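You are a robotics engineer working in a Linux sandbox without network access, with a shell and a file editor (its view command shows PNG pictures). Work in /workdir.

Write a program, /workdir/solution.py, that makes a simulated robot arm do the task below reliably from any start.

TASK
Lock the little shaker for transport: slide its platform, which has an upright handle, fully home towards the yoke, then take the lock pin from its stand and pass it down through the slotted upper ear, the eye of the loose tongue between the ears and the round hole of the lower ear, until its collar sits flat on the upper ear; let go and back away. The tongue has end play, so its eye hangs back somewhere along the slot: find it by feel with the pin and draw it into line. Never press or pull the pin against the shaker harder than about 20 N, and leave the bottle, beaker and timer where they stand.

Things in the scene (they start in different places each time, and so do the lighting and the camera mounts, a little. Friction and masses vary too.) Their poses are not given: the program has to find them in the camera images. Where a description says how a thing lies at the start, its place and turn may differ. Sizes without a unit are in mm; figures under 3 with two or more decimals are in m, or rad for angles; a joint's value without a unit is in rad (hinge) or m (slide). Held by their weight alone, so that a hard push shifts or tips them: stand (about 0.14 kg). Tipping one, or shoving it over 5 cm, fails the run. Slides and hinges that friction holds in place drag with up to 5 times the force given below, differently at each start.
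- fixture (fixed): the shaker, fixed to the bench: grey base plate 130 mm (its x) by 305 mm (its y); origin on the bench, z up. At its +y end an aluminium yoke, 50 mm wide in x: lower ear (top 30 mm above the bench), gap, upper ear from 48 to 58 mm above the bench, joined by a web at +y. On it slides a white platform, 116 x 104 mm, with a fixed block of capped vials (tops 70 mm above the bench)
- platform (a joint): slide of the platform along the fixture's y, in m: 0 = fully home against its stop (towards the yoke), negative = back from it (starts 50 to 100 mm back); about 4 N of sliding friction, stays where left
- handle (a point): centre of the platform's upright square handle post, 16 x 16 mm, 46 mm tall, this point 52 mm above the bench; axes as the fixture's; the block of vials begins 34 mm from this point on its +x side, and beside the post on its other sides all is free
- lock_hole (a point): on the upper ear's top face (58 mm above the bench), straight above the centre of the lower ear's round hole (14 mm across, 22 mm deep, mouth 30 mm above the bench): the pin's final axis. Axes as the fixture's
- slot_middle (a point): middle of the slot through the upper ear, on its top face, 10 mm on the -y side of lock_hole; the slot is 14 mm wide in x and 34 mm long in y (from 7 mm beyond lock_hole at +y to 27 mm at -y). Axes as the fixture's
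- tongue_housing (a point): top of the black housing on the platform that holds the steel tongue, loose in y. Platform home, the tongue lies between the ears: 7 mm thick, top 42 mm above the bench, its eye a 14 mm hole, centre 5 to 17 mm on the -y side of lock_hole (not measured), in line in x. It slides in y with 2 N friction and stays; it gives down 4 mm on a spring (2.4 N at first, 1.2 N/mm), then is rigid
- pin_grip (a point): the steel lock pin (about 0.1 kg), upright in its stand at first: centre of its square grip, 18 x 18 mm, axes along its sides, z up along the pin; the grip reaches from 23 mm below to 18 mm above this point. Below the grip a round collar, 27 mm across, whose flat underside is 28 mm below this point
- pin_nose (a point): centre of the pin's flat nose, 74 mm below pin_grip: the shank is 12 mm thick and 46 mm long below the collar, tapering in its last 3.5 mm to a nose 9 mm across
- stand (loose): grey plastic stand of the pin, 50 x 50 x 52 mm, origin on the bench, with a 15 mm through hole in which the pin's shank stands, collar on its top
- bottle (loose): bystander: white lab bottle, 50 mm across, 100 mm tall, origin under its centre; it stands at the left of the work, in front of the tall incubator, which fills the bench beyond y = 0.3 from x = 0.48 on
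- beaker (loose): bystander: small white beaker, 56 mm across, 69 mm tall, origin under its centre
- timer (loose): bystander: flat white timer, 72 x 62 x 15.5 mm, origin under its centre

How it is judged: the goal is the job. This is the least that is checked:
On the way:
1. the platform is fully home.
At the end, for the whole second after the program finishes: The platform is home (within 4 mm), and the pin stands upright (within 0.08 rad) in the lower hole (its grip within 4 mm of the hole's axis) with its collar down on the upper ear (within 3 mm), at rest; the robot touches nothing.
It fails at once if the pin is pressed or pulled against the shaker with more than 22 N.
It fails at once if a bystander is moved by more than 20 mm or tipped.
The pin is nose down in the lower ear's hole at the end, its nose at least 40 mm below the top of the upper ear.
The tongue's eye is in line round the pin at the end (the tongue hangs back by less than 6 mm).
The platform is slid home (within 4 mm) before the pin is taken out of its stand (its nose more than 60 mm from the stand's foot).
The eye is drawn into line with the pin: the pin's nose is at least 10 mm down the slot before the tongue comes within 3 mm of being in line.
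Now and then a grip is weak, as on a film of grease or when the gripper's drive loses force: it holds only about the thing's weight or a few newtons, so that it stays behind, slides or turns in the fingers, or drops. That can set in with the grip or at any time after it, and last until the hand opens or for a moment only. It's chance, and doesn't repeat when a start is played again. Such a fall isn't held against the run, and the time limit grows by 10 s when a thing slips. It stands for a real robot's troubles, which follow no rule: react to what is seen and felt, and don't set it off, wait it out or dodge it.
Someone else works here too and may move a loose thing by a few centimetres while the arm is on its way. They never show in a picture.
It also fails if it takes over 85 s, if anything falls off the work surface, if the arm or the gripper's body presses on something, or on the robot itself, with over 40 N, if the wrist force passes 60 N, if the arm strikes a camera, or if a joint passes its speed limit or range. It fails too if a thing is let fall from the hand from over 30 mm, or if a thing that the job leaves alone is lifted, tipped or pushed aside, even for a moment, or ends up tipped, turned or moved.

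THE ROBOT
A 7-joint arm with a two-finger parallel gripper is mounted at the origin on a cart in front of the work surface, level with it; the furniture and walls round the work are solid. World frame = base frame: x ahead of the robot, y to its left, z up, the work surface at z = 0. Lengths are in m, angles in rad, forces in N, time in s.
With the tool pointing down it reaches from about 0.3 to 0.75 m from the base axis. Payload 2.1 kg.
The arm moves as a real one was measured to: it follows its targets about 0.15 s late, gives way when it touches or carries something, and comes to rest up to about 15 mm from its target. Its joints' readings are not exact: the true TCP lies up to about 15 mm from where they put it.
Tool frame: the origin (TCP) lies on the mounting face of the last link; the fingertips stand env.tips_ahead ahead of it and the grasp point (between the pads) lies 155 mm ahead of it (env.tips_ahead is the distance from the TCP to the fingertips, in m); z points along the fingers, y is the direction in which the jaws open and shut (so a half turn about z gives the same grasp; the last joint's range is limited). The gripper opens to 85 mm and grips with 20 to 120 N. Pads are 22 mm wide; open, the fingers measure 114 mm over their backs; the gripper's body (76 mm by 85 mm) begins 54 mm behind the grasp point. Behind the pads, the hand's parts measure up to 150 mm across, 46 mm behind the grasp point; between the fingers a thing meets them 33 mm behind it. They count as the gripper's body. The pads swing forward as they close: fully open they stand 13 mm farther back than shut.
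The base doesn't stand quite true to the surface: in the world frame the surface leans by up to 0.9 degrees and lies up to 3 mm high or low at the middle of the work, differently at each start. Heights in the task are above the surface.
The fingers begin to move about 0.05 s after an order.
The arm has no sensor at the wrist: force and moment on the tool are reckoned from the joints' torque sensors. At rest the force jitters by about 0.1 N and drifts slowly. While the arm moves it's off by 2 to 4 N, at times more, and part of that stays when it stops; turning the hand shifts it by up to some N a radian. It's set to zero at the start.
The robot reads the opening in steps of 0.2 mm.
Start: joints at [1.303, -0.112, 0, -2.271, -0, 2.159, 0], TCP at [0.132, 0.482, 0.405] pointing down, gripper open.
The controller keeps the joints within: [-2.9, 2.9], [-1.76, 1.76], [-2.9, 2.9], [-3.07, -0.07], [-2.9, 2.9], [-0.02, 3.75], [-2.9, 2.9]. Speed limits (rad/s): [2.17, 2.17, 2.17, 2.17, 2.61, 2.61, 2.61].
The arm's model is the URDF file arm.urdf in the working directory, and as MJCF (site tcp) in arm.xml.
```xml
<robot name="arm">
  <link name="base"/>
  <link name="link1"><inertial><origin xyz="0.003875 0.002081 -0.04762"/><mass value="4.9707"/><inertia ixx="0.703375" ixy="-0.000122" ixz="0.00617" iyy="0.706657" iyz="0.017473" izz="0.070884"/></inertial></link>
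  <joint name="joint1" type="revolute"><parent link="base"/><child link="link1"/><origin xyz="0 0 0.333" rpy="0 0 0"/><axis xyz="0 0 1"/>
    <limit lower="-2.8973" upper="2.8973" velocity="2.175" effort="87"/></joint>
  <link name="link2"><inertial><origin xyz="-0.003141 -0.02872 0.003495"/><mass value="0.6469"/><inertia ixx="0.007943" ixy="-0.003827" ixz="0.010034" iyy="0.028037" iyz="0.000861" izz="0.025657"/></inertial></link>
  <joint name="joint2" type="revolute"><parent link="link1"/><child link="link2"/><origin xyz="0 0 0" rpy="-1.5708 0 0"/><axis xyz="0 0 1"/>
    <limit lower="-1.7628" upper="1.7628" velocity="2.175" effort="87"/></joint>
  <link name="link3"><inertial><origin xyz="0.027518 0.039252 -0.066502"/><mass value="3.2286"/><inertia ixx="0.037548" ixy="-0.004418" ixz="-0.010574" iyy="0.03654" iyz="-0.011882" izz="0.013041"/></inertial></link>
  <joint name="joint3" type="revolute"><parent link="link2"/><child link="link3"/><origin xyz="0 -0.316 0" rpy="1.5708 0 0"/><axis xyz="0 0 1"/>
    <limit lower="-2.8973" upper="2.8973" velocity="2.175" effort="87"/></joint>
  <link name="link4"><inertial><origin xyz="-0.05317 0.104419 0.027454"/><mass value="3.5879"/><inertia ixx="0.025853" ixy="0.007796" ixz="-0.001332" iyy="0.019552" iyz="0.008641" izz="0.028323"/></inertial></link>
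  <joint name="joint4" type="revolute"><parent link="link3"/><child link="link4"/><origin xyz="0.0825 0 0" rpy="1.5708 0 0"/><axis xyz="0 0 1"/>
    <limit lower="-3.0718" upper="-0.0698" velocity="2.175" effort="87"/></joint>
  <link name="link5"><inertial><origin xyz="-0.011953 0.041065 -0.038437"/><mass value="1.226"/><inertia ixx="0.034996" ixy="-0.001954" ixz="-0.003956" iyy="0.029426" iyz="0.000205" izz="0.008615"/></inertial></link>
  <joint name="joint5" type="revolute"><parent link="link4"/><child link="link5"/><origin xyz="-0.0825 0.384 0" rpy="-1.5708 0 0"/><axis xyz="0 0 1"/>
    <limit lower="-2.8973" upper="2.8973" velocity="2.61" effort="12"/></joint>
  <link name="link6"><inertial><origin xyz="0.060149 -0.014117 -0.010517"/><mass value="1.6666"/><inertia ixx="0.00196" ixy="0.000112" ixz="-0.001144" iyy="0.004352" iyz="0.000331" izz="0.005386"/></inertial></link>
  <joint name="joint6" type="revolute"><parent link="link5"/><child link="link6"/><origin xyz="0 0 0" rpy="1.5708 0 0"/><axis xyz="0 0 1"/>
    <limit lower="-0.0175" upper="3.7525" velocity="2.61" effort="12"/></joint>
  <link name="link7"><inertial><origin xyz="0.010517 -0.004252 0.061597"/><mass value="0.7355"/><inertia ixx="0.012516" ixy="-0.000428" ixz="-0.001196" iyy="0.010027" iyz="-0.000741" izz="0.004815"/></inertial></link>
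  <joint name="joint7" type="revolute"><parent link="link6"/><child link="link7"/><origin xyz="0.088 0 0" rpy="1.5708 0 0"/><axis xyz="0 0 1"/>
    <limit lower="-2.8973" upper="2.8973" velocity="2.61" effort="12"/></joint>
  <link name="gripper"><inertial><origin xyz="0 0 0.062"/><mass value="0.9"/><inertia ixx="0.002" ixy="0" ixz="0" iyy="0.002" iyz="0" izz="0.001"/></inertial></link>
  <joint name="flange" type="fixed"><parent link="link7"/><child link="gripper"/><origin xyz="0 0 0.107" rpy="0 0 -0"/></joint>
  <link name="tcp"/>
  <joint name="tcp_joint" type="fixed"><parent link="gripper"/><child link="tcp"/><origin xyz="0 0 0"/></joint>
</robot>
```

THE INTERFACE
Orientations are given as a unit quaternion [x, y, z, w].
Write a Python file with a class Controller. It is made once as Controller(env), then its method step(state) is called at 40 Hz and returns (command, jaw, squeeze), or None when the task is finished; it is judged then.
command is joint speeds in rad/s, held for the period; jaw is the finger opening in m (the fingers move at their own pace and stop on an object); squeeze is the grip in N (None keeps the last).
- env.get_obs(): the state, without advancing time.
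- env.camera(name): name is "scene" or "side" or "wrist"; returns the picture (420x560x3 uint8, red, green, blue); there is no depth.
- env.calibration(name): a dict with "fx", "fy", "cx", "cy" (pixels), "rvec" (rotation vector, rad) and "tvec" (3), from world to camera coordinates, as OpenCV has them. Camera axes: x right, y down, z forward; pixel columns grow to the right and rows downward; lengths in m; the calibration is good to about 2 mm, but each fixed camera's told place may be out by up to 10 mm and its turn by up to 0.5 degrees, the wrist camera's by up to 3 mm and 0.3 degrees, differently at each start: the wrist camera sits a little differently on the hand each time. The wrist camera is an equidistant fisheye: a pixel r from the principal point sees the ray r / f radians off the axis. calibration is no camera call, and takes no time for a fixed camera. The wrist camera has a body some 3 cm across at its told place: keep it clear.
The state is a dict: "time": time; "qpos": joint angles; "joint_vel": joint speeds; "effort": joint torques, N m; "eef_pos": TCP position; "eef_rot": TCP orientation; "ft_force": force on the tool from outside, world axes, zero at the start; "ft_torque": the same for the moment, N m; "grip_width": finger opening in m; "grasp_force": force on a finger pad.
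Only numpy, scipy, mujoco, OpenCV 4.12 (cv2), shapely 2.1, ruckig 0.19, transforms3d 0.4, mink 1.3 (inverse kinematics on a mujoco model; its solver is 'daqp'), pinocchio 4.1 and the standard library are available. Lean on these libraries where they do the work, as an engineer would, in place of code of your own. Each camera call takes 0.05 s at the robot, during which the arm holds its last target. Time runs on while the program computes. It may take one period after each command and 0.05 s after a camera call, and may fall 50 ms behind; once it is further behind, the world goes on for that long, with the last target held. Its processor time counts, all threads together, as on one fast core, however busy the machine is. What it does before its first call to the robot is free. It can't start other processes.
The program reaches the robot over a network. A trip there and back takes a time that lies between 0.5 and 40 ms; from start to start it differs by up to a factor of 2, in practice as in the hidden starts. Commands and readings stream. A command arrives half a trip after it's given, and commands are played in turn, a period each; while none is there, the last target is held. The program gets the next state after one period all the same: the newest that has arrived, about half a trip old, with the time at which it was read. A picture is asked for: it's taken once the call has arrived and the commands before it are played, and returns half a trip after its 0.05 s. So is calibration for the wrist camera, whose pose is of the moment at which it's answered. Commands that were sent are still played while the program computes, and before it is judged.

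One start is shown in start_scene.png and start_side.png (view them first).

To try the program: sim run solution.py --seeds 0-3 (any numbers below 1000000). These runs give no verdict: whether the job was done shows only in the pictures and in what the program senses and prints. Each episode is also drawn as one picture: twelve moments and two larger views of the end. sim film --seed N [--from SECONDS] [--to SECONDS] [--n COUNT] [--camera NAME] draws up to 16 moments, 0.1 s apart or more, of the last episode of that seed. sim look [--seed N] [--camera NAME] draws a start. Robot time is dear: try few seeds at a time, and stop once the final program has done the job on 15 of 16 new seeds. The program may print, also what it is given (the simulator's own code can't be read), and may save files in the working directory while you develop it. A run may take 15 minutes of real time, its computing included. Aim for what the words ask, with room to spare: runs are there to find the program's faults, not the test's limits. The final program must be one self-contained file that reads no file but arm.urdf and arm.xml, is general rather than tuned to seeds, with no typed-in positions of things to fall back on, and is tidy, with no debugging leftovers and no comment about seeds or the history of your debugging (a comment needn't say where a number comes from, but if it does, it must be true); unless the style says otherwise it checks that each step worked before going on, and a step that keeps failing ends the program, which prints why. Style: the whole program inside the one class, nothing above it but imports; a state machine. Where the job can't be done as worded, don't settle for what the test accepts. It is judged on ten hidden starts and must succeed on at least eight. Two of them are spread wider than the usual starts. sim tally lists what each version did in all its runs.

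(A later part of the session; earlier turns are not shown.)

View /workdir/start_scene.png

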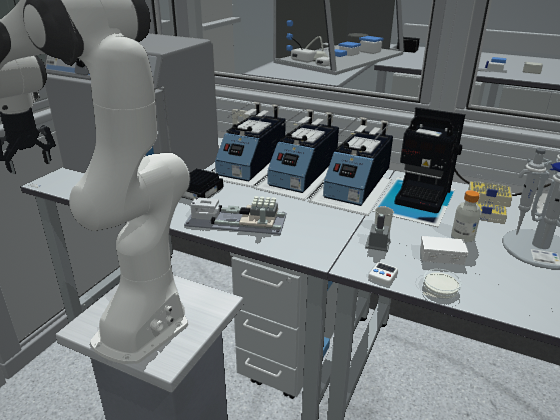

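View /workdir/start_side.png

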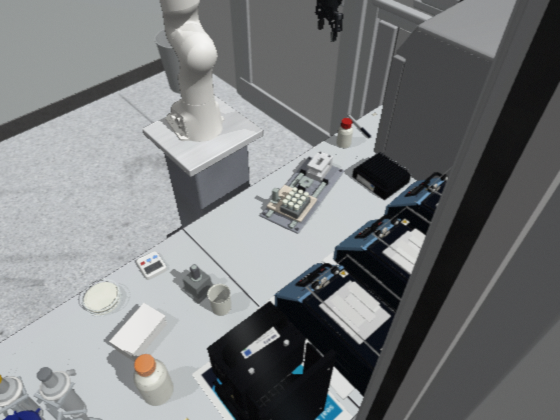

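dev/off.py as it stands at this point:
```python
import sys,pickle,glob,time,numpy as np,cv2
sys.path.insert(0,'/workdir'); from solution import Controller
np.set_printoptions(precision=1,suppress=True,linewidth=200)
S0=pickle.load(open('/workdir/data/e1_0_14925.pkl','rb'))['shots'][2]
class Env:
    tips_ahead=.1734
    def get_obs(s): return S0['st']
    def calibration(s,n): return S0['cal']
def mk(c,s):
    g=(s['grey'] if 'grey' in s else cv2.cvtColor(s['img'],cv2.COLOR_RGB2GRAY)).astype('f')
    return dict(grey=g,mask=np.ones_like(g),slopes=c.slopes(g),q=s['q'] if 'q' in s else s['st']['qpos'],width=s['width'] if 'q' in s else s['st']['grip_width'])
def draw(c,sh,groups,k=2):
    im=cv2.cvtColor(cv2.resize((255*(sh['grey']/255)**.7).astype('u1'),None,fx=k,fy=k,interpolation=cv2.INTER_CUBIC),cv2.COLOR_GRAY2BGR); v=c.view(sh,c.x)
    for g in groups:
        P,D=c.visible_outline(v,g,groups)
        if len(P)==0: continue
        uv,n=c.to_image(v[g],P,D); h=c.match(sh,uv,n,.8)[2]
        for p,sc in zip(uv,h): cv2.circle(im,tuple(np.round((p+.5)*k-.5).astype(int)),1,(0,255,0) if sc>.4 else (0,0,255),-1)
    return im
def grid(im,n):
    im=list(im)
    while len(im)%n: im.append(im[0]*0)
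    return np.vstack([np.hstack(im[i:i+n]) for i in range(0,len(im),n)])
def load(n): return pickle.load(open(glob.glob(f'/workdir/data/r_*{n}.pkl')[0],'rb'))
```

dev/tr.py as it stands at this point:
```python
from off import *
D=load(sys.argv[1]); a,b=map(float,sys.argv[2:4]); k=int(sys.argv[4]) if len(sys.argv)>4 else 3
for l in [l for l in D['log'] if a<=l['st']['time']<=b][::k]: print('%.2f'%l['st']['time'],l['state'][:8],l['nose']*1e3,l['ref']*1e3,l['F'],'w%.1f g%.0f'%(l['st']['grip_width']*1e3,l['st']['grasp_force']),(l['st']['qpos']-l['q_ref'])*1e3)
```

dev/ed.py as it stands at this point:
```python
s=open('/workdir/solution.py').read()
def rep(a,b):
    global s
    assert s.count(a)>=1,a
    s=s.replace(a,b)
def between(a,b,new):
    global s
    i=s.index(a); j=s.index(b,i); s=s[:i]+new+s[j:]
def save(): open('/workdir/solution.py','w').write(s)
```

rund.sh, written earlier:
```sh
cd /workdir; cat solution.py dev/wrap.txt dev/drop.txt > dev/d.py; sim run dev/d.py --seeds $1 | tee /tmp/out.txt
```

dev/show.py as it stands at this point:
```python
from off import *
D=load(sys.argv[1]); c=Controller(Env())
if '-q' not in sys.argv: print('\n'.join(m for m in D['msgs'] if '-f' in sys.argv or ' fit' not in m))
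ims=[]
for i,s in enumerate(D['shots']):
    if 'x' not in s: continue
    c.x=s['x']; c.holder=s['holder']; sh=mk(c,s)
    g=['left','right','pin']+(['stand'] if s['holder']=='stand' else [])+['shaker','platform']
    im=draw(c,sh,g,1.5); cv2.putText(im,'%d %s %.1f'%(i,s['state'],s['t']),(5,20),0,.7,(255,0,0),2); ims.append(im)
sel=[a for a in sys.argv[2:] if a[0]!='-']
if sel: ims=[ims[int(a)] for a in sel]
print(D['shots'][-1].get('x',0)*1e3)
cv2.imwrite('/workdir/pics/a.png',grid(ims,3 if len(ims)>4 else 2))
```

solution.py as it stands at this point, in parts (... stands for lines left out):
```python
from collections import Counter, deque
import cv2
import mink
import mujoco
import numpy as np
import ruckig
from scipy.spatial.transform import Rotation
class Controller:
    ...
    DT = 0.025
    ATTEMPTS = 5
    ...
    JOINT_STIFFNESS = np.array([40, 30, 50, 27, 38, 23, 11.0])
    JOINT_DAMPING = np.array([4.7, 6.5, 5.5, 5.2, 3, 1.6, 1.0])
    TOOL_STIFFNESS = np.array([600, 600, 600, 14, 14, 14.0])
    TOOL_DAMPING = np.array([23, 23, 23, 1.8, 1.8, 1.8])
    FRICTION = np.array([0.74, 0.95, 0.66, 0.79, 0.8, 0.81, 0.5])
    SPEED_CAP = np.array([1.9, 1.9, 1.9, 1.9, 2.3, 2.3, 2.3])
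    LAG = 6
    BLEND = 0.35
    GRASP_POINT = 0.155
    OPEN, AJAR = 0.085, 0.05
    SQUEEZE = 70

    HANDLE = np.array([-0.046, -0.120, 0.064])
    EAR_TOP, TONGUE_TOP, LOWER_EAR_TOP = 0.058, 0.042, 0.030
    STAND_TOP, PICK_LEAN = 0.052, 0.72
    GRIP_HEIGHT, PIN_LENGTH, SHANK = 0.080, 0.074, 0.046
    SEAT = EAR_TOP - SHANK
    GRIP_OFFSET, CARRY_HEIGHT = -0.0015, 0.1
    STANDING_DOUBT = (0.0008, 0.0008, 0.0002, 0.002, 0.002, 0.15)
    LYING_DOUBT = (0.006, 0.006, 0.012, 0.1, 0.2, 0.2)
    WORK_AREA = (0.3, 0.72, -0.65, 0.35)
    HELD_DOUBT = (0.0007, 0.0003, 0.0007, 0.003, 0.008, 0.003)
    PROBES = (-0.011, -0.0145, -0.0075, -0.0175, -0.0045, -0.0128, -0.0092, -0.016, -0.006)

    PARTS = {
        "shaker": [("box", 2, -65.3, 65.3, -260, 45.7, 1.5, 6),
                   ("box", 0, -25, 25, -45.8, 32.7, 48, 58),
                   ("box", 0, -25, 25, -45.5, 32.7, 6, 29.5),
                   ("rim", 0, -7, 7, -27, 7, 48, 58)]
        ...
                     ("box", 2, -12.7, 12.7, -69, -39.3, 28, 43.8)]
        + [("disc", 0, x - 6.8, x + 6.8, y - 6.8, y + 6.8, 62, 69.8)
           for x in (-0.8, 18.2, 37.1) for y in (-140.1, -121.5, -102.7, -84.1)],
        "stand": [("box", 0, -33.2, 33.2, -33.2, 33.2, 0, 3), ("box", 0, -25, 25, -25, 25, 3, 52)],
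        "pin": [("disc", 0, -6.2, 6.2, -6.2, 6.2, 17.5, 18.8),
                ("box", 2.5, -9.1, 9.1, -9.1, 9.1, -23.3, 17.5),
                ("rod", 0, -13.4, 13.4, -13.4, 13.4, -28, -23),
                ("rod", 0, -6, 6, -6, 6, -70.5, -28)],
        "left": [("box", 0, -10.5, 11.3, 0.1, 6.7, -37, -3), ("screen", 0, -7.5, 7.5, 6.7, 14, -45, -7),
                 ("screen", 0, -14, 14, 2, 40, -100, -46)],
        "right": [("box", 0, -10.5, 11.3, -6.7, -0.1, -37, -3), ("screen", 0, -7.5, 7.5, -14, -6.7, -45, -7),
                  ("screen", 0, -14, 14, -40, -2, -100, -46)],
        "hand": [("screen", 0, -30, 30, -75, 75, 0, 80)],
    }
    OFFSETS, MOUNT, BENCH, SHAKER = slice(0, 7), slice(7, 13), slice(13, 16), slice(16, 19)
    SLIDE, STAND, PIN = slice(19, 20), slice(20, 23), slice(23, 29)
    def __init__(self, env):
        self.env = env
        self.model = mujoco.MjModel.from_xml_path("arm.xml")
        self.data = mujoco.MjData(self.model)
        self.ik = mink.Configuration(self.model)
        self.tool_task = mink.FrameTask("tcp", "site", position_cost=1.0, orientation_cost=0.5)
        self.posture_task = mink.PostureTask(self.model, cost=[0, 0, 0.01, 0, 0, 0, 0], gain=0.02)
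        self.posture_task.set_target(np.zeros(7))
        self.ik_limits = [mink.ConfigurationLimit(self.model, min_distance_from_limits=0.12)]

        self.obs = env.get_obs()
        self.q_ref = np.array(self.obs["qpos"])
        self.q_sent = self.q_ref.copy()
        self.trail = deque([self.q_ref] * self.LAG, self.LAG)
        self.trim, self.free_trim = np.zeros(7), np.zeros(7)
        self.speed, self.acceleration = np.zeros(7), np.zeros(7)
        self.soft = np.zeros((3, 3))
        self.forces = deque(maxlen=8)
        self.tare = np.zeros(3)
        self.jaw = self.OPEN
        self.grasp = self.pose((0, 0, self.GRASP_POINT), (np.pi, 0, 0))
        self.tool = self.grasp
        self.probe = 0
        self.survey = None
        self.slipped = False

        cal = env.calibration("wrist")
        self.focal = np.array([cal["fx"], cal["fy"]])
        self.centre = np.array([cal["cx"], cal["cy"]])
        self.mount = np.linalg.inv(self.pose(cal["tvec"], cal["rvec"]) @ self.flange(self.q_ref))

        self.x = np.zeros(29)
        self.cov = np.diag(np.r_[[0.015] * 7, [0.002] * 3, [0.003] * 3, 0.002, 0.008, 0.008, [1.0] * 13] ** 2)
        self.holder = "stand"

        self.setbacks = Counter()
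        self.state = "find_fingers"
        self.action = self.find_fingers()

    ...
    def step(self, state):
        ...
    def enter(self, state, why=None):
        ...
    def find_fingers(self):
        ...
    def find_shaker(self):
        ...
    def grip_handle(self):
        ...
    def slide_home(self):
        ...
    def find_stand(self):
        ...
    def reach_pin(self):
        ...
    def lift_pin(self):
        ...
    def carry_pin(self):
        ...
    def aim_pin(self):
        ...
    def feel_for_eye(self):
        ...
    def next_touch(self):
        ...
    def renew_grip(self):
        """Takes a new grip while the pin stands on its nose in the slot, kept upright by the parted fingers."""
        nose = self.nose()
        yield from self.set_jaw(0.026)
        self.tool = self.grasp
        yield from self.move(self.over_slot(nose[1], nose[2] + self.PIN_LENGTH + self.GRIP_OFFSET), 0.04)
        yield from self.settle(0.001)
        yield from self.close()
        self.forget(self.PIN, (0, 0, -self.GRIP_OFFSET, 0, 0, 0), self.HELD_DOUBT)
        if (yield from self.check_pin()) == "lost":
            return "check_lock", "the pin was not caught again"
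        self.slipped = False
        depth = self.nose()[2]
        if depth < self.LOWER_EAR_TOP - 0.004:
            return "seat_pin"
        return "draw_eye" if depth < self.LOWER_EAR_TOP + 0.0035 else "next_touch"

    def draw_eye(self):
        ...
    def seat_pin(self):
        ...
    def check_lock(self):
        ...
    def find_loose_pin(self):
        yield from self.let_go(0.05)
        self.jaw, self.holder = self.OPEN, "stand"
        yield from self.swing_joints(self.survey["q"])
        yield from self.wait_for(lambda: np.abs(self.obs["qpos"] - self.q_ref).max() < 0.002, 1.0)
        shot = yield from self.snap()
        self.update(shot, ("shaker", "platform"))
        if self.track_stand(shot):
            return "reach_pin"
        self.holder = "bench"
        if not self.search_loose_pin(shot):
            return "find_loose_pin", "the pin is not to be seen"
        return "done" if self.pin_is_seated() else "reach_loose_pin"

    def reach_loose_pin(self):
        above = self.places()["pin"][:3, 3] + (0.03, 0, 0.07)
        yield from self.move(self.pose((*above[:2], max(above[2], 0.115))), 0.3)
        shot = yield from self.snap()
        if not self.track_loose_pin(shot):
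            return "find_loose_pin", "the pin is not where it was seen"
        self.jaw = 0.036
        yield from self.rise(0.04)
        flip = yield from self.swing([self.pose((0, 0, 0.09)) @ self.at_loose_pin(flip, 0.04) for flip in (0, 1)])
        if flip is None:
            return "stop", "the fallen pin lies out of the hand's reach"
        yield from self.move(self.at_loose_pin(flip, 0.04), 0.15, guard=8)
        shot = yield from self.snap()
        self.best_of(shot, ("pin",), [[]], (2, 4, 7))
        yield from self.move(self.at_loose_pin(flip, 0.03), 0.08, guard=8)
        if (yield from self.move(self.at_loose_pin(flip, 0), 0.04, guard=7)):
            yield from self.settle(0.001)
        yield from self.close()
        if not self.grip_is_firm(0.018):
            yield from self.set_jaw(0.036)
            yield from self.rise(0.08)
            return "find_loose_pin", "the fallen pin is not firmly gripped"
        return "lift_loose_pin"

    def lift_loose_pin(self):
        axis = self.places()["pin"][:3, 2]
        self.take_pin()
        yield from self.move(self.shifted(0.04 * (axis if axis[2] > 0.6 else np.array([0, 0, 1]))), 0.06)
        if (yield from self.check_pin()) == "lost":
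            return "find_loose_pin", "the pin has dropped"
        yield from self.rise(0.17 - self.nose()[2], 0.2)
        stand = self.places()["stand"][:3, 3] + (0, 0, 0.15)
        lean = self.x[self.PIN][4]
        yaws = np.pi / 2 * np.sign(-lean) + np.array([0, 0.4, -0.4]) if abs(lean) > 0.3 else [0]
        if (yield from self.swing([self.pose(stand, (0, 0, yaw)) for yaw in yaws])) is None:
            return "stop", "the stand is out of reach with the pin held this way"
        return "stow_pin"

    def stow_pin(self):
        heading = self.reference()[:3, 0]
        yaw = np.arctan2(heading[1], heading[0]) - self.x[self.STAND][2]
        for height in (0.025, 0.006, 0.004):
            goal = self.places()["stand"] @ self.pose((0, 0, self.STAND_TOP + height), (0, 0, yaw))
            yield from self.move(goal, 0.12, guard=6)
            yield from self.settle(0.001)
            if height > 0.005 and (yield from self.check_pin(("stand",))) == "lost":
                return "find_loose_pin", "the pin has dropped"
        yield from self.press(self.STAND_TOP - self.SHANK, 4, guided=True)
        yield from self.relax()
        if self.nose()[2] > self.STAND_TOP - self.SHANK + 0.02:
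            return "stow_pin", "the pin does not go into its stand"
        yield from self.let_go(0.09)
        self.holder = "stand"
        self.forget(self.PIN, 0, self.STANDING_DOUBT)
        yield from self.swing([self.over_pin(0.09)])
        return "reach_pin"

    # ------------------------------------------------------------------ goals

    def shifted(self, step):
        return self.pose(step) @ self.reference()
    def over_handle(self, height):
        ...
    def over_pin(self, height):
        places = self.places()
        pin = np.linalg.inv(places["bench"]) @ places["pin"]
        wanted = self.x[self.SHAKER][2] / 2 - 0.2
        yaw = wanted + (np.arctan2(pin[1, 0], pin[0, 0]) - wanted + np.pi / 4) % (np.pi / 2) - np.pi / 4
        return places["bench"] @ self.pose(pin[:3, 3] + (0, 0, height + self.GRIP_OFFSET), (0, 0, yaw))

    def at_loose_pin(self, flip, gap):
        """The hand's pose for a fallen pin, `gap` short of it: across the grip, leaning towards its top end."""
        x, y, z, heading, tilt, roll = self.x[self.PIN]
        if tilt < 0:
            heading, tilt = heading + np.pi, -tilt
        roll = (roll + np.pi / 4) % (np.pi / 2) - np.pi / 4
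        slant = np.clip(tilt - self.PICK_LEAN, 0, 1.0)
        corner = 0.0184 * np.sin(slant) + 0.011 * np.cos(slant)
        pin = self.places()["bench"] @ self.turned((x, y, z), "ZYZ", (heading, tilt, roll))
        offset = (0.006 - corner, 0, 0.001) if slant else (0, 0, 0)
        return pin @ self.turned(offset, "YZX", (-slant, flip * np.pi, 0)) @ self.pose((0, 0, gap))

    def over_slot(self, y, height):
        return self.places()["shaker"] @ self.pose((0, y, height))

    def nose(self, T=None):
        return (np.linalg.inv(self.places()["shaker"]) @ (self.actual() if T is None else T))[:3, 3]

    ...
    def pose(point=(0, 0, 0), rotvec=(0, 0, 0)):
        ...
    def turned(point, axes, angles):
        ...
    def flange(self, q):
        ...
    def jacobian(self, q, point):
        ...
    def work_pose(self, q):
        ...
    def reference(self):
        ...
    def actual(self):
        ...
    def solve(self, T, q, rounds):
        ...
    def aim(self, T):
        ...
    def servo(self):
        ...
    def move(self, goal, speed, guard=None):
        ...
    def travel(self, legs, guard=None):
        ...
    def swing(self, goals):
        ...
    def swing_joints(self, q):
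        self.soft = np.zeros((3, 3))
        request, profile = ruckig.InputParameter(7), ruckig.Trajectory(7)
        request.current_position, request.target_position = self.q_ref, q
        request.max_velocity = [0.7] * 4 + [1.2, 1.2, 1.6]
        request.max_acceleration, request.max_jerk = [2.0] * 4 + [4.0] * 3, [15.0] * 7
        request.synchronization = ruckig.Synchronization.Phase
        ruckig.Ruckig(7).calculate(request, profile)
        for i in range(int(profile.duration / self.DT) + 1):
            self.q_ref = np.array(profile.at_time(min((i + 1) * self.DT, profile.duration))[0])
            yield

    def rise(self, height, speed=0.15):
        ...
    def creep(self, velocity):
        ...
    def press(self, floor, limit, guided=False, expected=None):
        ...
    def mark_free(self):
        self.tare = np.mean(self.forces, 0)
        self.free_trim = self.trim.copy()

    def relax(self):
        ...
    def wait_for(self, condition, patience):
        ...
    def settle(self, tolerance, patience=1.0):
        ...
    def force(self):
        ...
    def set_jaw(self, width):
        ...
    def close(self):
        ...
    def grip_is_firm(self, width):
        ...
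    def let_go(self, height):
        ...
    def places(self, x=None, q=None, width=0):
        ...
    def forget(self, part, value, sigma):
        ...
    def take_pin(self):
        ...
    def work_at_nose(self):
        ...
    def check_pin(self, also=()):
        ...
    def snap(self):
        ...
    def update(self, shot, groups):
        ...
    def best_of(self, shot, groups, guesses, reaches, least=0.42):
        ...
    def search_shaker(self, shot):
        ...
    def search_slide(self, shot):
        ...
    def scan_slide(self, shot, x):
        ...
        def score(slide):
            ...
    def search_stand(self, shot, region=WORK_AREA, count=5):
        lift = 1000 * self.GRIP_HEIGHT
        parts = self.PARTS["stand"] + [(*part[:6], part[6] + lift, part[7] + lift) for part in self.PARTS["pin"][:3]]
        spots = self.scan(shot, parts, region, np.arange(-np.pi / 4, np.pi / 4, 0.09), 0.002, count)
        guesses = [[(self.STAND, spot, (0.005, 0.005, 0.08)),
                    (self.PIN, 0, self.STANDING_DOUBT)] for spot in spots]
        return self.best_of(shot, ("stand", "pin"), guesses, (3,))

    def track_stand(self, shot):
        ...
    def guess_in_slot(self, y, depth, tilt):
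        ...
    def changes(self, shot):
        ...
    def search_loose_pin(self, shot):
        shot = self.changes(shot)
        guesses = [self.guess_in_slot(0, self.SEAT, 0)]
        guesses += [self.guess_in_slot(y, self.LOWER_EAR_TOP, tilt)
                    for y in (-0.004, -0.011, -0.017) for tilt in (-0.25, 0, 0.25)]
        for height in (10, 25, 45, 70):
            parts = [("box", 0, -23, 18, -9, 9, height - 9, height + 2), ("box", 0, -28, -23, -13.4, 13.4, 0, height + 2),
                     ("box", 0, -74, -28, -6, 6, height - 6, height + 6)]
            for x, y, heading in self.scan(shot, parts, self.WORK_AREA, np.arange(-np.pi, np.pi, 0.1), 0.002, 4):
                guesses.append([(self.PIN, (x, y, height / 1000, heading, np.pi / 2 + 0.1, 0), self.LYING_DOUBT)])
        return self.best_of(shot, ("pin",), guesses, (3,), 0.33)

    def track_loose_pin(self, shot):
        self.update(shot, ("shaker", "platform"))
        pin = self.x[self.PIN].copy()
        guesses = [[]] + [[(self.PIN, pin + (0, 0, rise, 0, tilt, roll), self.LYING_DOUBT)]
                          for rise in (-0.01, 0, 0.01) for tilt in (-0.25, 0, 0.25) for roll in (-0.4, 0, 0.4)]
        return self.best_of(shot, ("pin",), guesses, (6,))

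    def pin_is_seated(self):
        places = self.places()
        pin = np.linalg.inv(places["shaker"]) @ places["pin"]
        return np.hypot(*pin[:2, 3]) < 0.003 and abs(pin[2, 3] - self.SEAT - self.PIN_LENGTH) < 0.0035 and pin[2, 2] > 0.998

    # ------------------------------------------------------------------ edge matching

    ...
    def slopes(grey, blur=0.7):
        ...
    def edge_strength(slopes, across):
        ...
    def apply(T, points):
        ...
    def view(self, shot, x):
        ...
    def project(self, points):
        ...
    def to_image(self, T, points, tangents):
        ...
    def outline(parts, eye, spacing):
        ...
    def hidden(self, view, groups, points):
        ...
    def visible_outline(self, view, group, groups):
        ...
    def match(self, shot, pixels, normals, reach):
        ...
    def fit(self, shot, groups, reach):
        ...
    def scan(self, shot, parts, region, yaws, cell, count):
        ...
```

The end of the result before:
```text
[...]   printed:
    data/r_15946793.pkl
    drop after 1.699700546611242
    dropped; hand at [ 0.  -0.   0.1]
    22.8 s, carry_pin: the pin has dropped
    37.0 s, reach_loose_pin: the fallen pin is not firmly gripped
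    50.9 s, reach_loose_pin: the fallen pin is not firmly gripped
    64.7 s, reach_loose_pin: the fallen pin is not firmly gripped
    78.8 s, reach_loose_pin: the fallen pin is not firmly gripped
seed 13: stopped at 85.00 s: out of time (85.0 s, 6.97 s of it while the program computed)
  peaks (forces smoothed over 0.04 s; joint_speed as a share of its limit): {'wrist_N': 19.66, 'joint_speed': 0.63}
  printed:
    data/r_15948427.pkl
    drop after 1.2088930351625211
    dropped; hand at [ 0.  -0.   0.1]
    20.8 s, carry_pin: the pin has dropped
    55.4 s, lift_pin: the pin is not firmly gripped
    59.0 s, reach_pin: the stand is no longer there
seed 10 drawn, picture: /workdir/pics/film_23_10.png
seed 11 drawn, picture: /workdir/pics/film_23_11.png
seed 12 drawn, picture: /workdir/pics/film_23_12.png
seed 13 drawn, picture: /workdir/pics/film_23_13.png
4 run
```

```bash
cd /workdir; cat > dev/mo.py <<'E'
from off import *
import warnings; warnings.simplefilter('ignore')
c=Controller(Env()); ims=[]
for a in sys.argv[1:]:
    n,r=a.split(':'); D=load(n); lo,hi=map(int,r.split('-'))
    for i in range(lo,hi+1):
        s=D['shots'][i]; c.x=s.get('x',s['x0']); c.holder=s.get('holder',s['holder0']); im=draw(c,mk(c,s),['pin']+(['stand'] if 'stow' in s['state'] else []),1.2); cv2.putText(im,'%s %d %s %.1f'%(n,i,s['state'],s['t']),(5,20),0,.7,(255,0,0),2); ims.append(im); print(n,i,c.x[23:]*1e3)
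cv2.imwrite('/workdir/pics/a.png',grid(ims,3))
E
python dev/mo.py 7083:8-10 7292:8-10 6793:8-10 8427:8-16; python dev/show.py 8427 2>/dev/null >/tmp/x; python dev/mo.py 7083:8-10 7292:8-10 6793:8-10 8427:8-16 >/dev/null; cat /tmp/x; python dev/tr.py 7083 31.5 35 4
```

View /workdir/pics/a.png

```text
7083 8 [ 613.8 -115.    12.8 1150.1 1634.2 -167.1]
7083 9 [ 619.  -114.1   -0.7 1160.5 1508.6  -88.5]
7083 10 [ 616.6 -114.3    5.6 1155.8 1527.4 -101.8]
7292 8 [ 628.9 -166.     9.9 1477.1 1674.5    4.9]
7292 9 [ 628.7 -166.1   10.4 1477.3 1661.5   13.2]
7292 10 [ 629.  -166.2   10.2 1477.2 1667.6   10.7]
6793 8 [ 476.5  -66.9   46.  1443.6 1628.8   27.3]
6793 9 [ 474.1  -59.7   31.1 1450.5 1617.8 -138.7]
6793 10 [ 474.1  -59.7   31.1 1450.5 1617.8 -138.7]
8427 8 [ 468.9   51.8   10.6 2463.2 1634.2   12.1]
8427 9 [ 470.    52.1    9.4 2475.2 1633.3   -8.2]
8427 10 [ 470.    51.7   10.3 2478.5 1626.   -12.1]
8427 11 [  8.9   0.2 -13.1   0.2 906.2  -0.1]
8427 12 [  10.     0.3  -16.4   -0.3 1002.     0. ]
8427 13 [  11.1    0.4  -19.5   -2.4 1060.3   -0.1]
8427 14 [ 0.5 -1.2  0.  -0.3 -0.1 -7.5]
8427 15 [  0.5  -1.1  -0.   -0.2  -0.2 -43.3]
8427 16 [  0.7  -1.2  -0.   -0.5  -0.3 383.3]
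0.2 >> ('find_shaker',)
2.4 >> ('grip_handle',)
7.6 >> ('slide_home',)
9.8   stop nose [ -46.1 -118.2   64.3] F [ -1.6 -18.5  -1. ]
11.7 >> ('find_stand',)
13.1 >> ('reach_pin',)
17.1 >> ('lift_pin',)
18.8 >> ('carry_pin',)
20.8 >> ('find_loose_pin', 'the pin has dropped')
23.8 >> ('reach_loose_pin',)
34.8 >> ('lift_loose_pin',)
40.4 >> ('stow_pin',)
47.1   stop nose [ -55.2 -320.4    8. ] F [ 1.4 -0.5  2.7]
51.0 >> ('reach_pin',)
53.8 >> ('lift_pin',)
55.4 >> ('reach_pin', 'the pin is not firmly gripped')
59.0 >> ('find_stand', 'the stand is no longer there')
60.3 >> ('reach_pin',)
64.3 >> ('lift_pin',)
66.0 >> ('carry_pin',)
68.0 >> ('aim_pin',)
71.0 >> ('feel_for_eye',)
73.1   stop nose [  0.6 -10.7  35.9] F [-1.8  1.1  8. ]
73.5 >> ('next_touch',)
75.4 >> ('feel_for_eye',)
76.7   stop nose [  0.1 -14.4  36.1] F [-1.2  1.7  7. ]
77.1 >> ('next_touch',)
79.0 >> ('feel_for_eye',)
80.2   stop nose [ 0.5 -6.6 31.3] F [ 0.2  1.5 -0.1]
80.6 >> ('draw_eye',)
82.4   stop nose [ 0.3 -0.1 31.8] F [ 0.4 -2.1 -0.4]
82.5 >> ('seat_pin',)
[   7.6   -2.     2.3   -9.6   16.3   -4.6   26.4   -2.     0.3    0.9    2.3   -2.6    0.1    2.5    2.8    6.5  568.9    7.4 -142.     0.7  469.3 -300.6 -470.5    0.4   -0.1    0.6    1.4    2.6
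    1.9]
31.51 reach_lo [ 148.4 -126.2   85.4] [ 148.7 -126.4   69.3] [ 0.6 -1.2  0.1] w36.0 g0 [  1.4 -29.2   0.2  -6.3   6.4 -17.8 -13.1]
31.61 reach_lo [ 150.2 -125.7   72.5] [ 148.8 -126.4   56.7] [ 0.3 -0.8  5.3] w36.0 g0 [  0.7 -28.3   0.1  -5.4   5.8 -12.5  -8.2]
31.71 reach_lo [ 155.3 -124.1   70.1] [ 152.  -125.2   71.7] [-2.4 -0.9 15.5] w36.0 g0 [-1.2  5.7  0.   6.8 -0.1  8.3  4.2]
31.81 reach_lo [ 156.  -124.1   71.1] [ 152.  -125.2   71.7] [ 1.1 -0.6  0.4] w36.0 g0 [-1.3  5.8 -0.   9.5 -0.   6.6  4.2]
31.91 reach_lo [ 154.7 -124.6   71.8] [ 152.  -125.2   71.7] [ 1.7 -0.3  1.8] w36.0 g0 [-0.5  5.6  0.  10.7  1.1 -1.   1.1]
32.12 reach_lo [ 155.4 -124.6   74. ] [ 152.9 -125.1   73.6] [0.5 0.2 0.3] w36.0 g0 [ 0.2  5.6 -0.6 11.1  1.7 -2.7 -0.6]
32.23 reach_lo [ 155.4 -124.6   74. ] [ 152.8 -125.3   72.7] [0.5 0.1 0.2] w36.0 g0 [ 1.5  4.7 -1.8 11.7  2.9 -3.7 -2.2]
32.33 reach_lo [ 155.3 -124.6   73.9] [ 152.2 -126.    69.9] [0.8 0.2 1.2] w36.0 g0 [ 2.8  1.3 -2.2 13.6  5.2 -7.5 -5. ]
32.42 reach_lo [ 155.2 -124.5   73.3] [ 151.2 -127.4   64.8] [-0.7  0.2  5.2] w36.0 g0 [  4.1  -4.7  -1.6  16.    8.4 -12.8  -7.9]
32.52 reach_lo [ 155.5 -124.4   72.2] [ 155.3 -124.4   72.7] [-4.9 -0.3 13.1] w36.0 g0 [-1.4 -0.1  1.1 -1.2 -0.6  2.8  1.3]
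32.62 reach_lo [ 156.2 -124.    72.8] [ 155.3 -124.4   72.7] [ 1.6 -0.6 -9.9] w36.0 g0 [-2.7 -1.6  2.2 -1.7 -1.1  5.6  2.9]
32.73 reach_lo [ 156.  -124.    74.4] [ 155.2 -124.6   72.5] [ 2.4  0.1 -8.9] w36.0 g0 [-0.8 -1.8  1.4  2.3  0.4 -2.1 -1.4]
32.83 reach_lo [ 155.3 -124.2   73.8] [ 155.  -125.1   71.5] [ 2.3 -0.1 -8.7] w36.0 g0 [ 1.  -1.6  0.7  3.6  1.8 -5.9 -3.3]
32.92 reach_lo [ 155.4 -124.3   73.3] [ 154.6 -126.3   69.4] [ 1.8  0.3 -5.9] w36.0 g0 [ 3.  -2.8 -0.   6.2  4.  -8.5 -4.7]
33.02 reach_lo [ 155.7 -124.5   72.9] [ 154.  -127.9   66.4] [ 1.4  0.5 -3.7] w36.0 g0 [  5.   -5.4  -0.5   9.2   7.  -11.2  -7. ]
33.12 reach_lo [ 156.3 -124.6   71.9] [ 153.3 -129.8   62.9] [ 0.4  0.9 -0.3] w36.0 g0 [  6.6  -8.7  -0.9  11.4  10.1 -11.   -8.7]
33.23 reach_lo [ 157.3 -124.8   70.9] [ 152.7 -131.7   59.5] [-1.5  1.2  3.7] w36.0 g0 [  7.5 -12.   -0.6  13.1  12.2  -9.6  -9.6]
33.33 reach_lo [ 157.9 -124.9   69.8] [ 157.8 -124.9   70.1] [-3.9  2.3  8.9] w36.0 g0 [-0.9 -0.   0.7 -0.6 -0.3  1.4  1. ]
33.42 reach_lo [ 158.6 -124.3   69.8] [ 157.8 -124.9   70.1] [-2.   0.6 -1.4] w36.0 g0 [-2.3 -1.5  2.  -2.2 -0.9  6.1  4.1]
33.52 reach_lo [ 158.  -124.6   71.2] [ 157.8 -124.9   70.1] [  4.5  -2.4 -13.8] w35.5 g0 [-1.2 -1.4  2.   0.6 -0.8 -1.8  0.8]
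33.62 reach_lo [ 157.8 -124.5   71.3] [ 157.8 -124.9   70.1] [  5.   -2.6 -13.3] w21.5 g0 [-0.6 -0.7  1.9  2.1  0.3 -4.5 -1.7]
33.73 reach_lo [ 157.8 -124.5   71.3] [ 157.8 -124.9   70.1] [  5.4  -2.  -13.4] w6.4 g0 [-0.5 -0.7  1.7  2.1  0.6 -4.5 -2.3]
33.83 reach_lo [ 157.8 -124.6   71.3] [ 157.8 -124.9   70.1] [  5.4  -2.1 -13.3] w0.0 g0 [-0.6 -0.7  1.7  2.1  0.6 -4.5 -2.3]
33.92 reach_lo [ 157.8 -124.6   71.3] [ 157.8 -124.9   70.1] [  5.4  -2.1 -13.3] w0.0 g0 [-0.6 -0.7  1.7  2.1  0.6 -4.5 -2.3]
34.02 reach_lo [ 157.8 -124.6   71.3] [ 157.8 -124.9   70.1] [  5.4  -2.1 -13.3] w10.9 g0 [-0.5 -0.7  1.7  2.1  0.6 -4.5 -2.3]
34.12 reach_lo [ 157.8 -124.6   71.3] [ 157.8 -124.9   70.1] [  5.4  -2.1 -13.2] w25.8 g0 [-0.5 -0.7  1.7  2.1  0.6 -4.5 -2.3]
34.23 reach_lo [ 157.8 -124.6   71.3] [ 157.8 -124.9   70.1] [  5.3  -2.1 -13.2] w36.0 g0 [-0.4 -0.7  1.5  2.1  0.6 -4.5 -2.3]
34.33 reach_lo [ 157.8 -124.6   71.3] [ 157.8 -124.9   70.2] [  5.3  -2.1 -13.1] w36.0 g0 [-0.3 -0.6  1.4  2.1  0.6 -4.4 -2.3]
34.42 reach_lo [ 157.8 -124.7   71.3] [ 157.8 -124.9   71.8] [  5.2  -2.2 -13.1] w36.0 g0 [-0.3  2.2  1.1  2.6  0.1 -2.4 -0.8]
34.52 reach_lo [ 157.9 -124.8   71.5] [ 157.8 -124.9   77.4] [  5.4  -2.6 -14.2] w36.0 g0 [-0.7 11.8  0.7  4.3 -1.9  4.2  4.3]
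34.62 reach_lo [ 157.9 -125.1   74. ] [ 157.8 -124.9   87.5] [  5.7  -2.6 -15.7] w36.0 g0 [-1.5 25.1  0.4  6.6 -4.5 12.1 10.6]
34.73 reach_lo [ 158.  -125.1   82.3] [ 157.8 -124.9  101.4] [  5.2  -2.3 -16.2] w36.0 g0 [-1.7 35.   0.3  8.5 -6.2 17.1 15.6]
34.83 reach_lo [ 157.8 -124.9   96.3] [ 157.8 -124.9  116.3] [  5.6  -1.9 -15.1] w36.0 g0 [-1.3 36.7  0.1  8.5 -5.4 16.5 16.9]
34.92 reach_lo [ 158.4 -124.4  112.9] [ 157.8 -124.9  130.5] [  5.4  -1.1 -13.9] w36.0 g0 [-0.8 32.   0.1  7.  -4.5 16.1 15.1]
```

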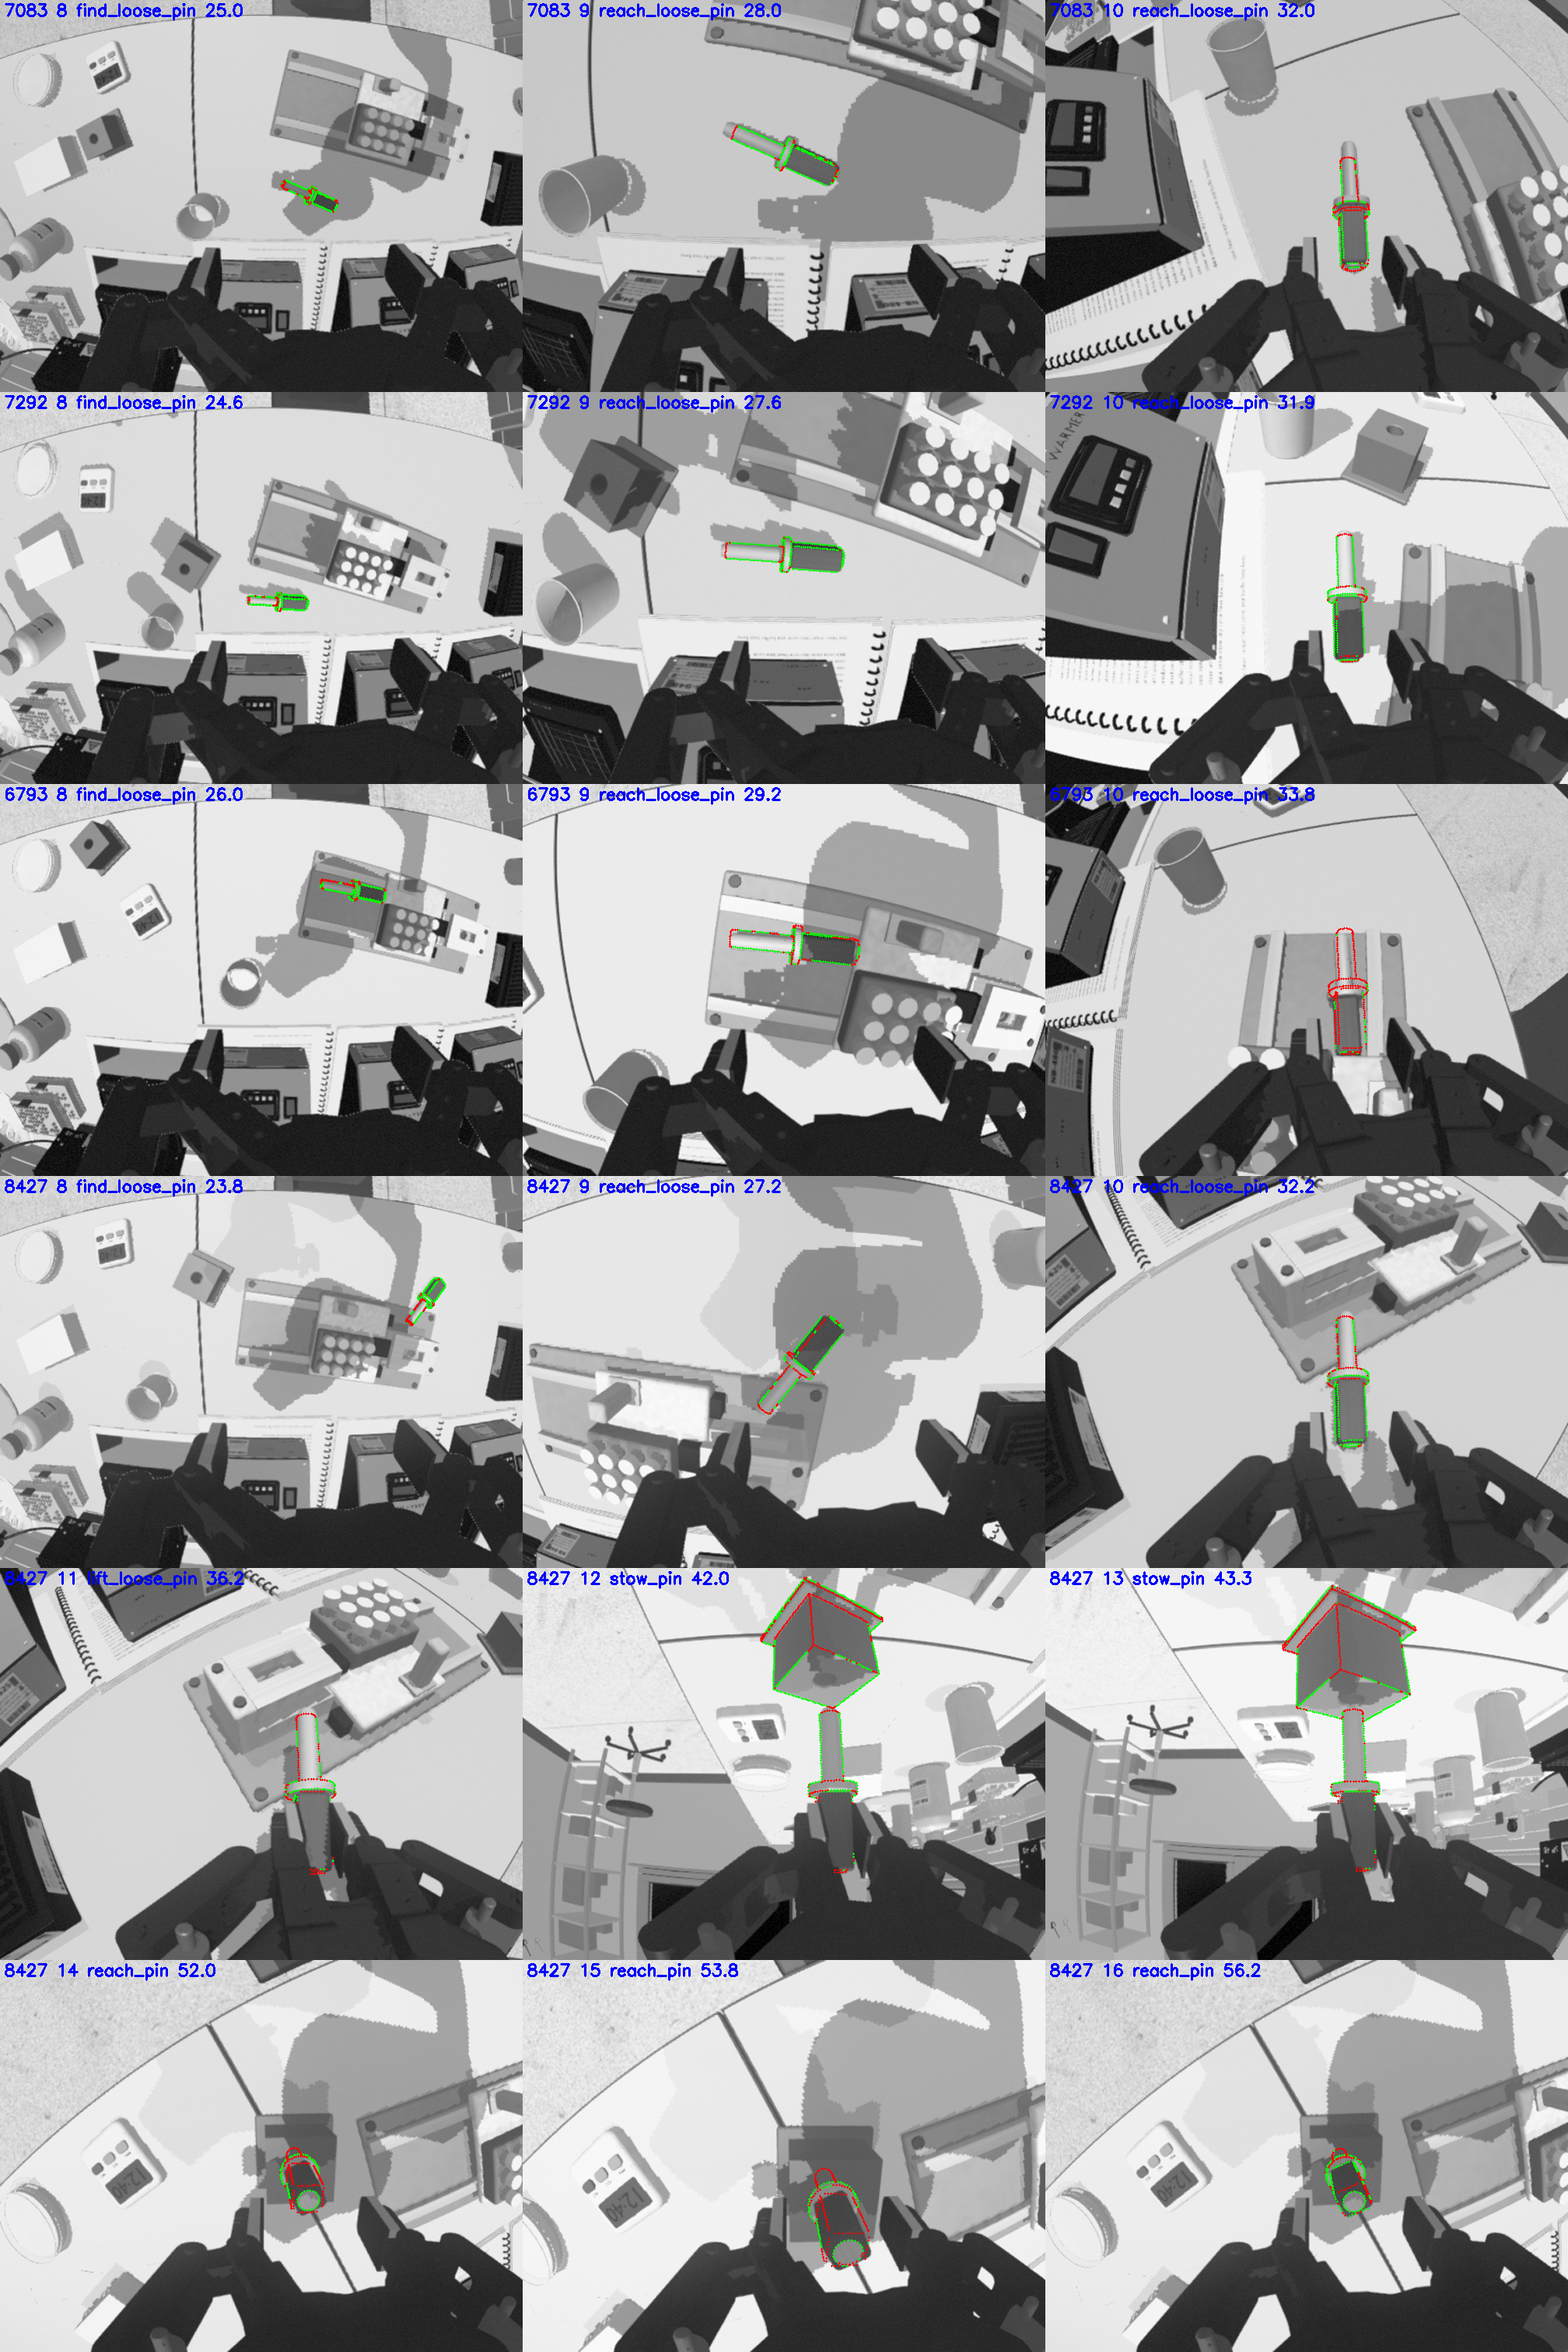

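```bash
cd /workdir; cat > dev/p5.py <<'E'
from ed import *
between("    def reach_loose_pin","    def stow_pin",'''    def reach_loose_pin(self):
        self.lean = 0
        self.flip = yield from self.swing([self.at_loose_pin(0.1, flip) for flip in (0, 1)])
        if self.flip is None:
            return "stop", "the fallen pin lies out of the hand's reach"
        shot = yield from self.snap()
        if not self.track_loose_pin(shot):
            return "find_loose_pin", "the pin is not where it was seen"
        self.jaw = self.NARROW
        yield from self.move(self.at_loose_pin(0.035, self.flip), 0.1, guard=7)
        shot = yield from self.snap()
        self.best_of(shot, ("pin",), [[]], (2, 4, 7))
        return "lift_loose_pin"

    def lift_loose_pin(self):
        yield from self.move(self.at_loose_pin(0, self.flip), 0.05, guard=7)
        yield from self.settle(0.0015, 0.5)
        yield from self.close()
        if not self.grip_is_firm(0.018):
            yield from self.set_jaw(self.NARROW)
            return "find_loose_pin", "the fallen pin is not firmly gripped"
        axis = self.places()["pin"][:3, 2]
        self.take_pin()
        yield from self.move(self.shifted(0.04 * (axis if axis[2] > 0.7 else np.array([0, 0, 1]))), 0.08)
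        if (yield from self.check_pin()) == "lost":
            return "find_loose_pin", "the pin has dropped"
        yield from self.rise(max(0.125 - self.nose()[2], 0), 0.2)
        slant = self.x[self.PIN][4]
        if abs(slant) > 1.2:
            return "turn_grip"
        stand = self.places()["stand"][:3, 3] + (0, 0, 0.125)
        yaws = -np.sign(slant) * np.pi / 2 + np.array([0, 0.4, -0.4]) if abs(slant) > 0.3 else [0]
        if (yield from self.swing([self.pose(stand, (0, 0, yaw)) for yaw in yaws])) is None:
            return "stop", "the stand is out of reach with the pin held this way"
        return "stow_pin"

    def turn_grip(self):
        """Lays the pin on the vial caps, where the hand has room to lean over towards the pin's top end."""
        self.tool = self.grasp @ self.pose(self.x[self.PIN][:3])
        self.flip, self.lean = int(self.x[self.PIN][4] < 0), self.PICK_LEAN
        rest = self.places()["platform"] @ self.pose(self.PIN_REST, (0, 0, np.pi * (self.flip - 0.5)))
        if (yield from self.swing([self.pose((0, 0, 0.045)) @ rest])) is None:
            return "stop", "the vial block is out of reach with the pin held this way"
        yield from self.move(self.pose((0, 0, 0.008)) @ rest, 0.1, guard=5)
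        yield from self.move(self.pose((0, 0, -0.003)) @ rest, 0.02, guard=3)
        yield from self.set_jaw(self.NARROW)
        self.holder, self.tool = "bench", self.grasp
        grip = (np.linalg.inv(self.places()["bench"]) @ rest)[:3, 3]
        self.forget(self.PIN, (*grip, self.x[self.SHAKER][2] - np.pi / 2, self.LYING, 0), np.divide(self.LYING_DOUBT, 3))
        yield from self.move(self.at_loose_pin(0.01, self.flip), 0.12)
        shot = yield from self.snap()
        if not self.best_of(shot, ("pin",), [[]], (2, 4, 7), 0.3):
            return "find_loose_pin", "the pin did not stay on the vial caps"
        return "lift_loose_pin"

''')
between("    def at_loose_pin","    def over_slot",'''    def at_loose_pin(self, gap, flip):
        """The hand's pose `gap` short of a loose pin: along it if it stands, across its grip if it lies."""
        x, y, z, heading, tilt, roll = self.x[self.PIN]
        if tilt < 0:
            heading, tilt = heading + np.pi, -tilt
        roll = (roll + np.pi / 4) % (np.pi / 2) - np.pi / 4
        pin = self.places()["bench"] @ self.turned((x, y, z), "ZYZ", (heading, tilt, roll))
        slant = tilt - self.lean if tilt > self.PICK_LEAN else 0
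        lowest_corner = 0.0184 * np.sin(slant) + 0.011 * abs(np.cos(slant))
        offset = (0.006 - lowest_corner, 0, 0) if slant else (0, 0, 0)
        return pin @ self.turned(offset, "YZX", (-slant, flip * np.pi, 0)) @ self.pose((0, 0, gap))

''')
rep("    OPEN, AJAR = 0.085, 0.05","    OPEN, AJAR, NARROW = 0.085, 0.05, 0.034")
rep("    HELD_DOUBT","    PIN_REST, LYING = (0.0182, -0.1096, 0.081), np.pi / 2 + 0.1\n    HELD_DOUBT")
rep("heading, np.pi / 2 + 0.1, 0)","heading, self.LYING, 0)")
rep("        self.survey = None\n","        self.survey = None\n        self.flip = self.lean = 0\n")
rep("self.tare = np.mean(self.forces, 0)","self.tare = np.mean(self.forces, 0)"); rep("deque(maxlen=8)","deque(maxlen=3)")
rep('''("rod", 0, -6, 6, -6, 6, -70.5, -28)]''','''("rod", 0, -6, 6, -6, 6, -70.5, -28),
                ("disc", 0, -4.5, 4.5, -4.5, 4.5, -75, -74)]''')
rep('''(self.PIN, 0, self.STANDING_DOUBT)] for spot in spots]''','''(self.PIN, (0, 0, 0, 0, 0, yaw), self.STANDING_DOUBT)]
                   for spot in spots for yaw in (0, -0.5, 0.5)]''')
rep("count=5","count=4")
rep('''        yield from self.let_go(0.05)
        self.jaw, self.holder = self.OPEN, "stand"
''','''        self.jaw, self.tool = max(self.jaw, self.NARROW), self.grasp
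        yield from self.rise(max(0.18 - self.nose()[2], 0), 0.2)
        self.jaw, self.holder = self.OPEN, "stand"
''')
between("    def track_loose_pin","    def pin_is_seated",'''    def track_loose_pin(self, shot):
        self.update(shot, ("shaker", "platform"))
        pin = self.x[self.PIN].copy()
        sight = self.places(q=self.survey["q"])["camera"][:3, 3] - pin[:3]
        guesses = [[(self.PIN, pin + (*sight * rise / sight[2], 0, tilt, 0), self.LYING_DOUBT)]
                   for rise in (-0.02, -0.01, 0, 0.01) for tilt in (-0.2, 0, 0.2)]
        return self.best_of(shot, ("pin",), [[]] + guesses, (5,), 0.38)

''')
rep("[0.7] * 4 + [1.2, 1.2, 1.6]","[0.8] * 4 + [1.4, 1.4, 1.7]")
between("        for height in (0.025, 0.006, 0.004):","        yield from self.press(self.STAND_TOP",'''        over = lambda height: self.places()["stand"] @ self.pose((0, 0, self.STAND_TOP + height), (0, 0, yaw))
        yield from self.move(over(0.012), 0.12, guard=6)
        if (yield from self.check_pin(("stand",))) == "lost":
            return "find_loose_pin", "the pin has dropped"
        yield from self.move(over(0.005), 0.06)
        yield from self.settle(0.001)
''')
rep('''        yield from self.let_go(0.09)
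        self.holder = "stand"
        self.forget(self.PIN, 0, self.STANDING_DOUBT)
        yield from self.swing([self.over_pin(0.09)])''','''        yield from self.let_go(0.06)
        self.holder = "stand"
        self.forget(self.PIN, (0, 0, 0, 0, 0, yaw), self.STANDING_DOUBT)
        yield from self.swing([self.over_pin(0.06)])''')
save()
E
python dev/p5.py; bash dev/rund.sh 10-13 | grep -v drawn
```

```text
seed 10: ran (82.22 s, 6.46 s of it while the program computed)
  peaks (forces smoothed over 0.04 s; joint_speed as a share of its limit): {'wrist_N': 19.85, 'joint_speed': 0.66}
  printed:
    data/r_16157257.pkl
    drop after 1.786823790502377
    dropped; hand at [-0.  -0.   0.1]
    22.3 s, carry_pin: the pin has dropped
    61.5 s, lift_pin: the pin slipped as it was lifted
    The shaker is locked.
seed 11: stopped at 95.01 s: out of time (95.01 s, 13.29 s of it while the program computed)
  peaks (forces smoothed over 0.04 s; joint_speed as a share of its limit): {'wrist_N': 20.02, 'joint_speed': 0.66}
  printed:
    data/r_16159810.pkl
    drop after 1.8259986477384125
    dropped; hand at [ 0.  -0.   0.1]
    23.3 s, aim_pin: the pin has dropped
    29.7 s, reach_loose_pin: the pin is not where it was seen
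    37.3 s, reach_loose_pin: the pin is not where it was seen
    44.9 s, reach_loose_pin: the pin is not where it was seen
    52.2 s, reach_loose_pin: the pin is not where it was seen
seed 12: ran (81.68 s, 5.44 s of it while the program computed)
  peaks (forces smoothed over 0.04 s; joint_speed as a share of its limit): {'wrist_N': 20.74, 'joint_speed': 0.66}
  printed:
    data/r_16157788.pkl
    drop after 1.1695017539490475
    dropped; hand at [ 0.  -0.   0.1]
    23.2 s, carry_pin: the pin has dropped
    The shaker is locked.
seed 13: stopped at 85.00 s: out of time (85.0 s, 6.48 s of it while the program computed)
  peaks (forces smoothed over 0.04 s; joint_speed as a share of its limit): {'wrist_N': 19.69, 'joint_speed': 0.66}
  printed:
    data/r_16159699.pkl
    drop after 1.9787654008921352
    dropped; hand at [ 0.  -0.   0.1]
    22.4 s, aim_pin: the pin has dropped
4 run
```

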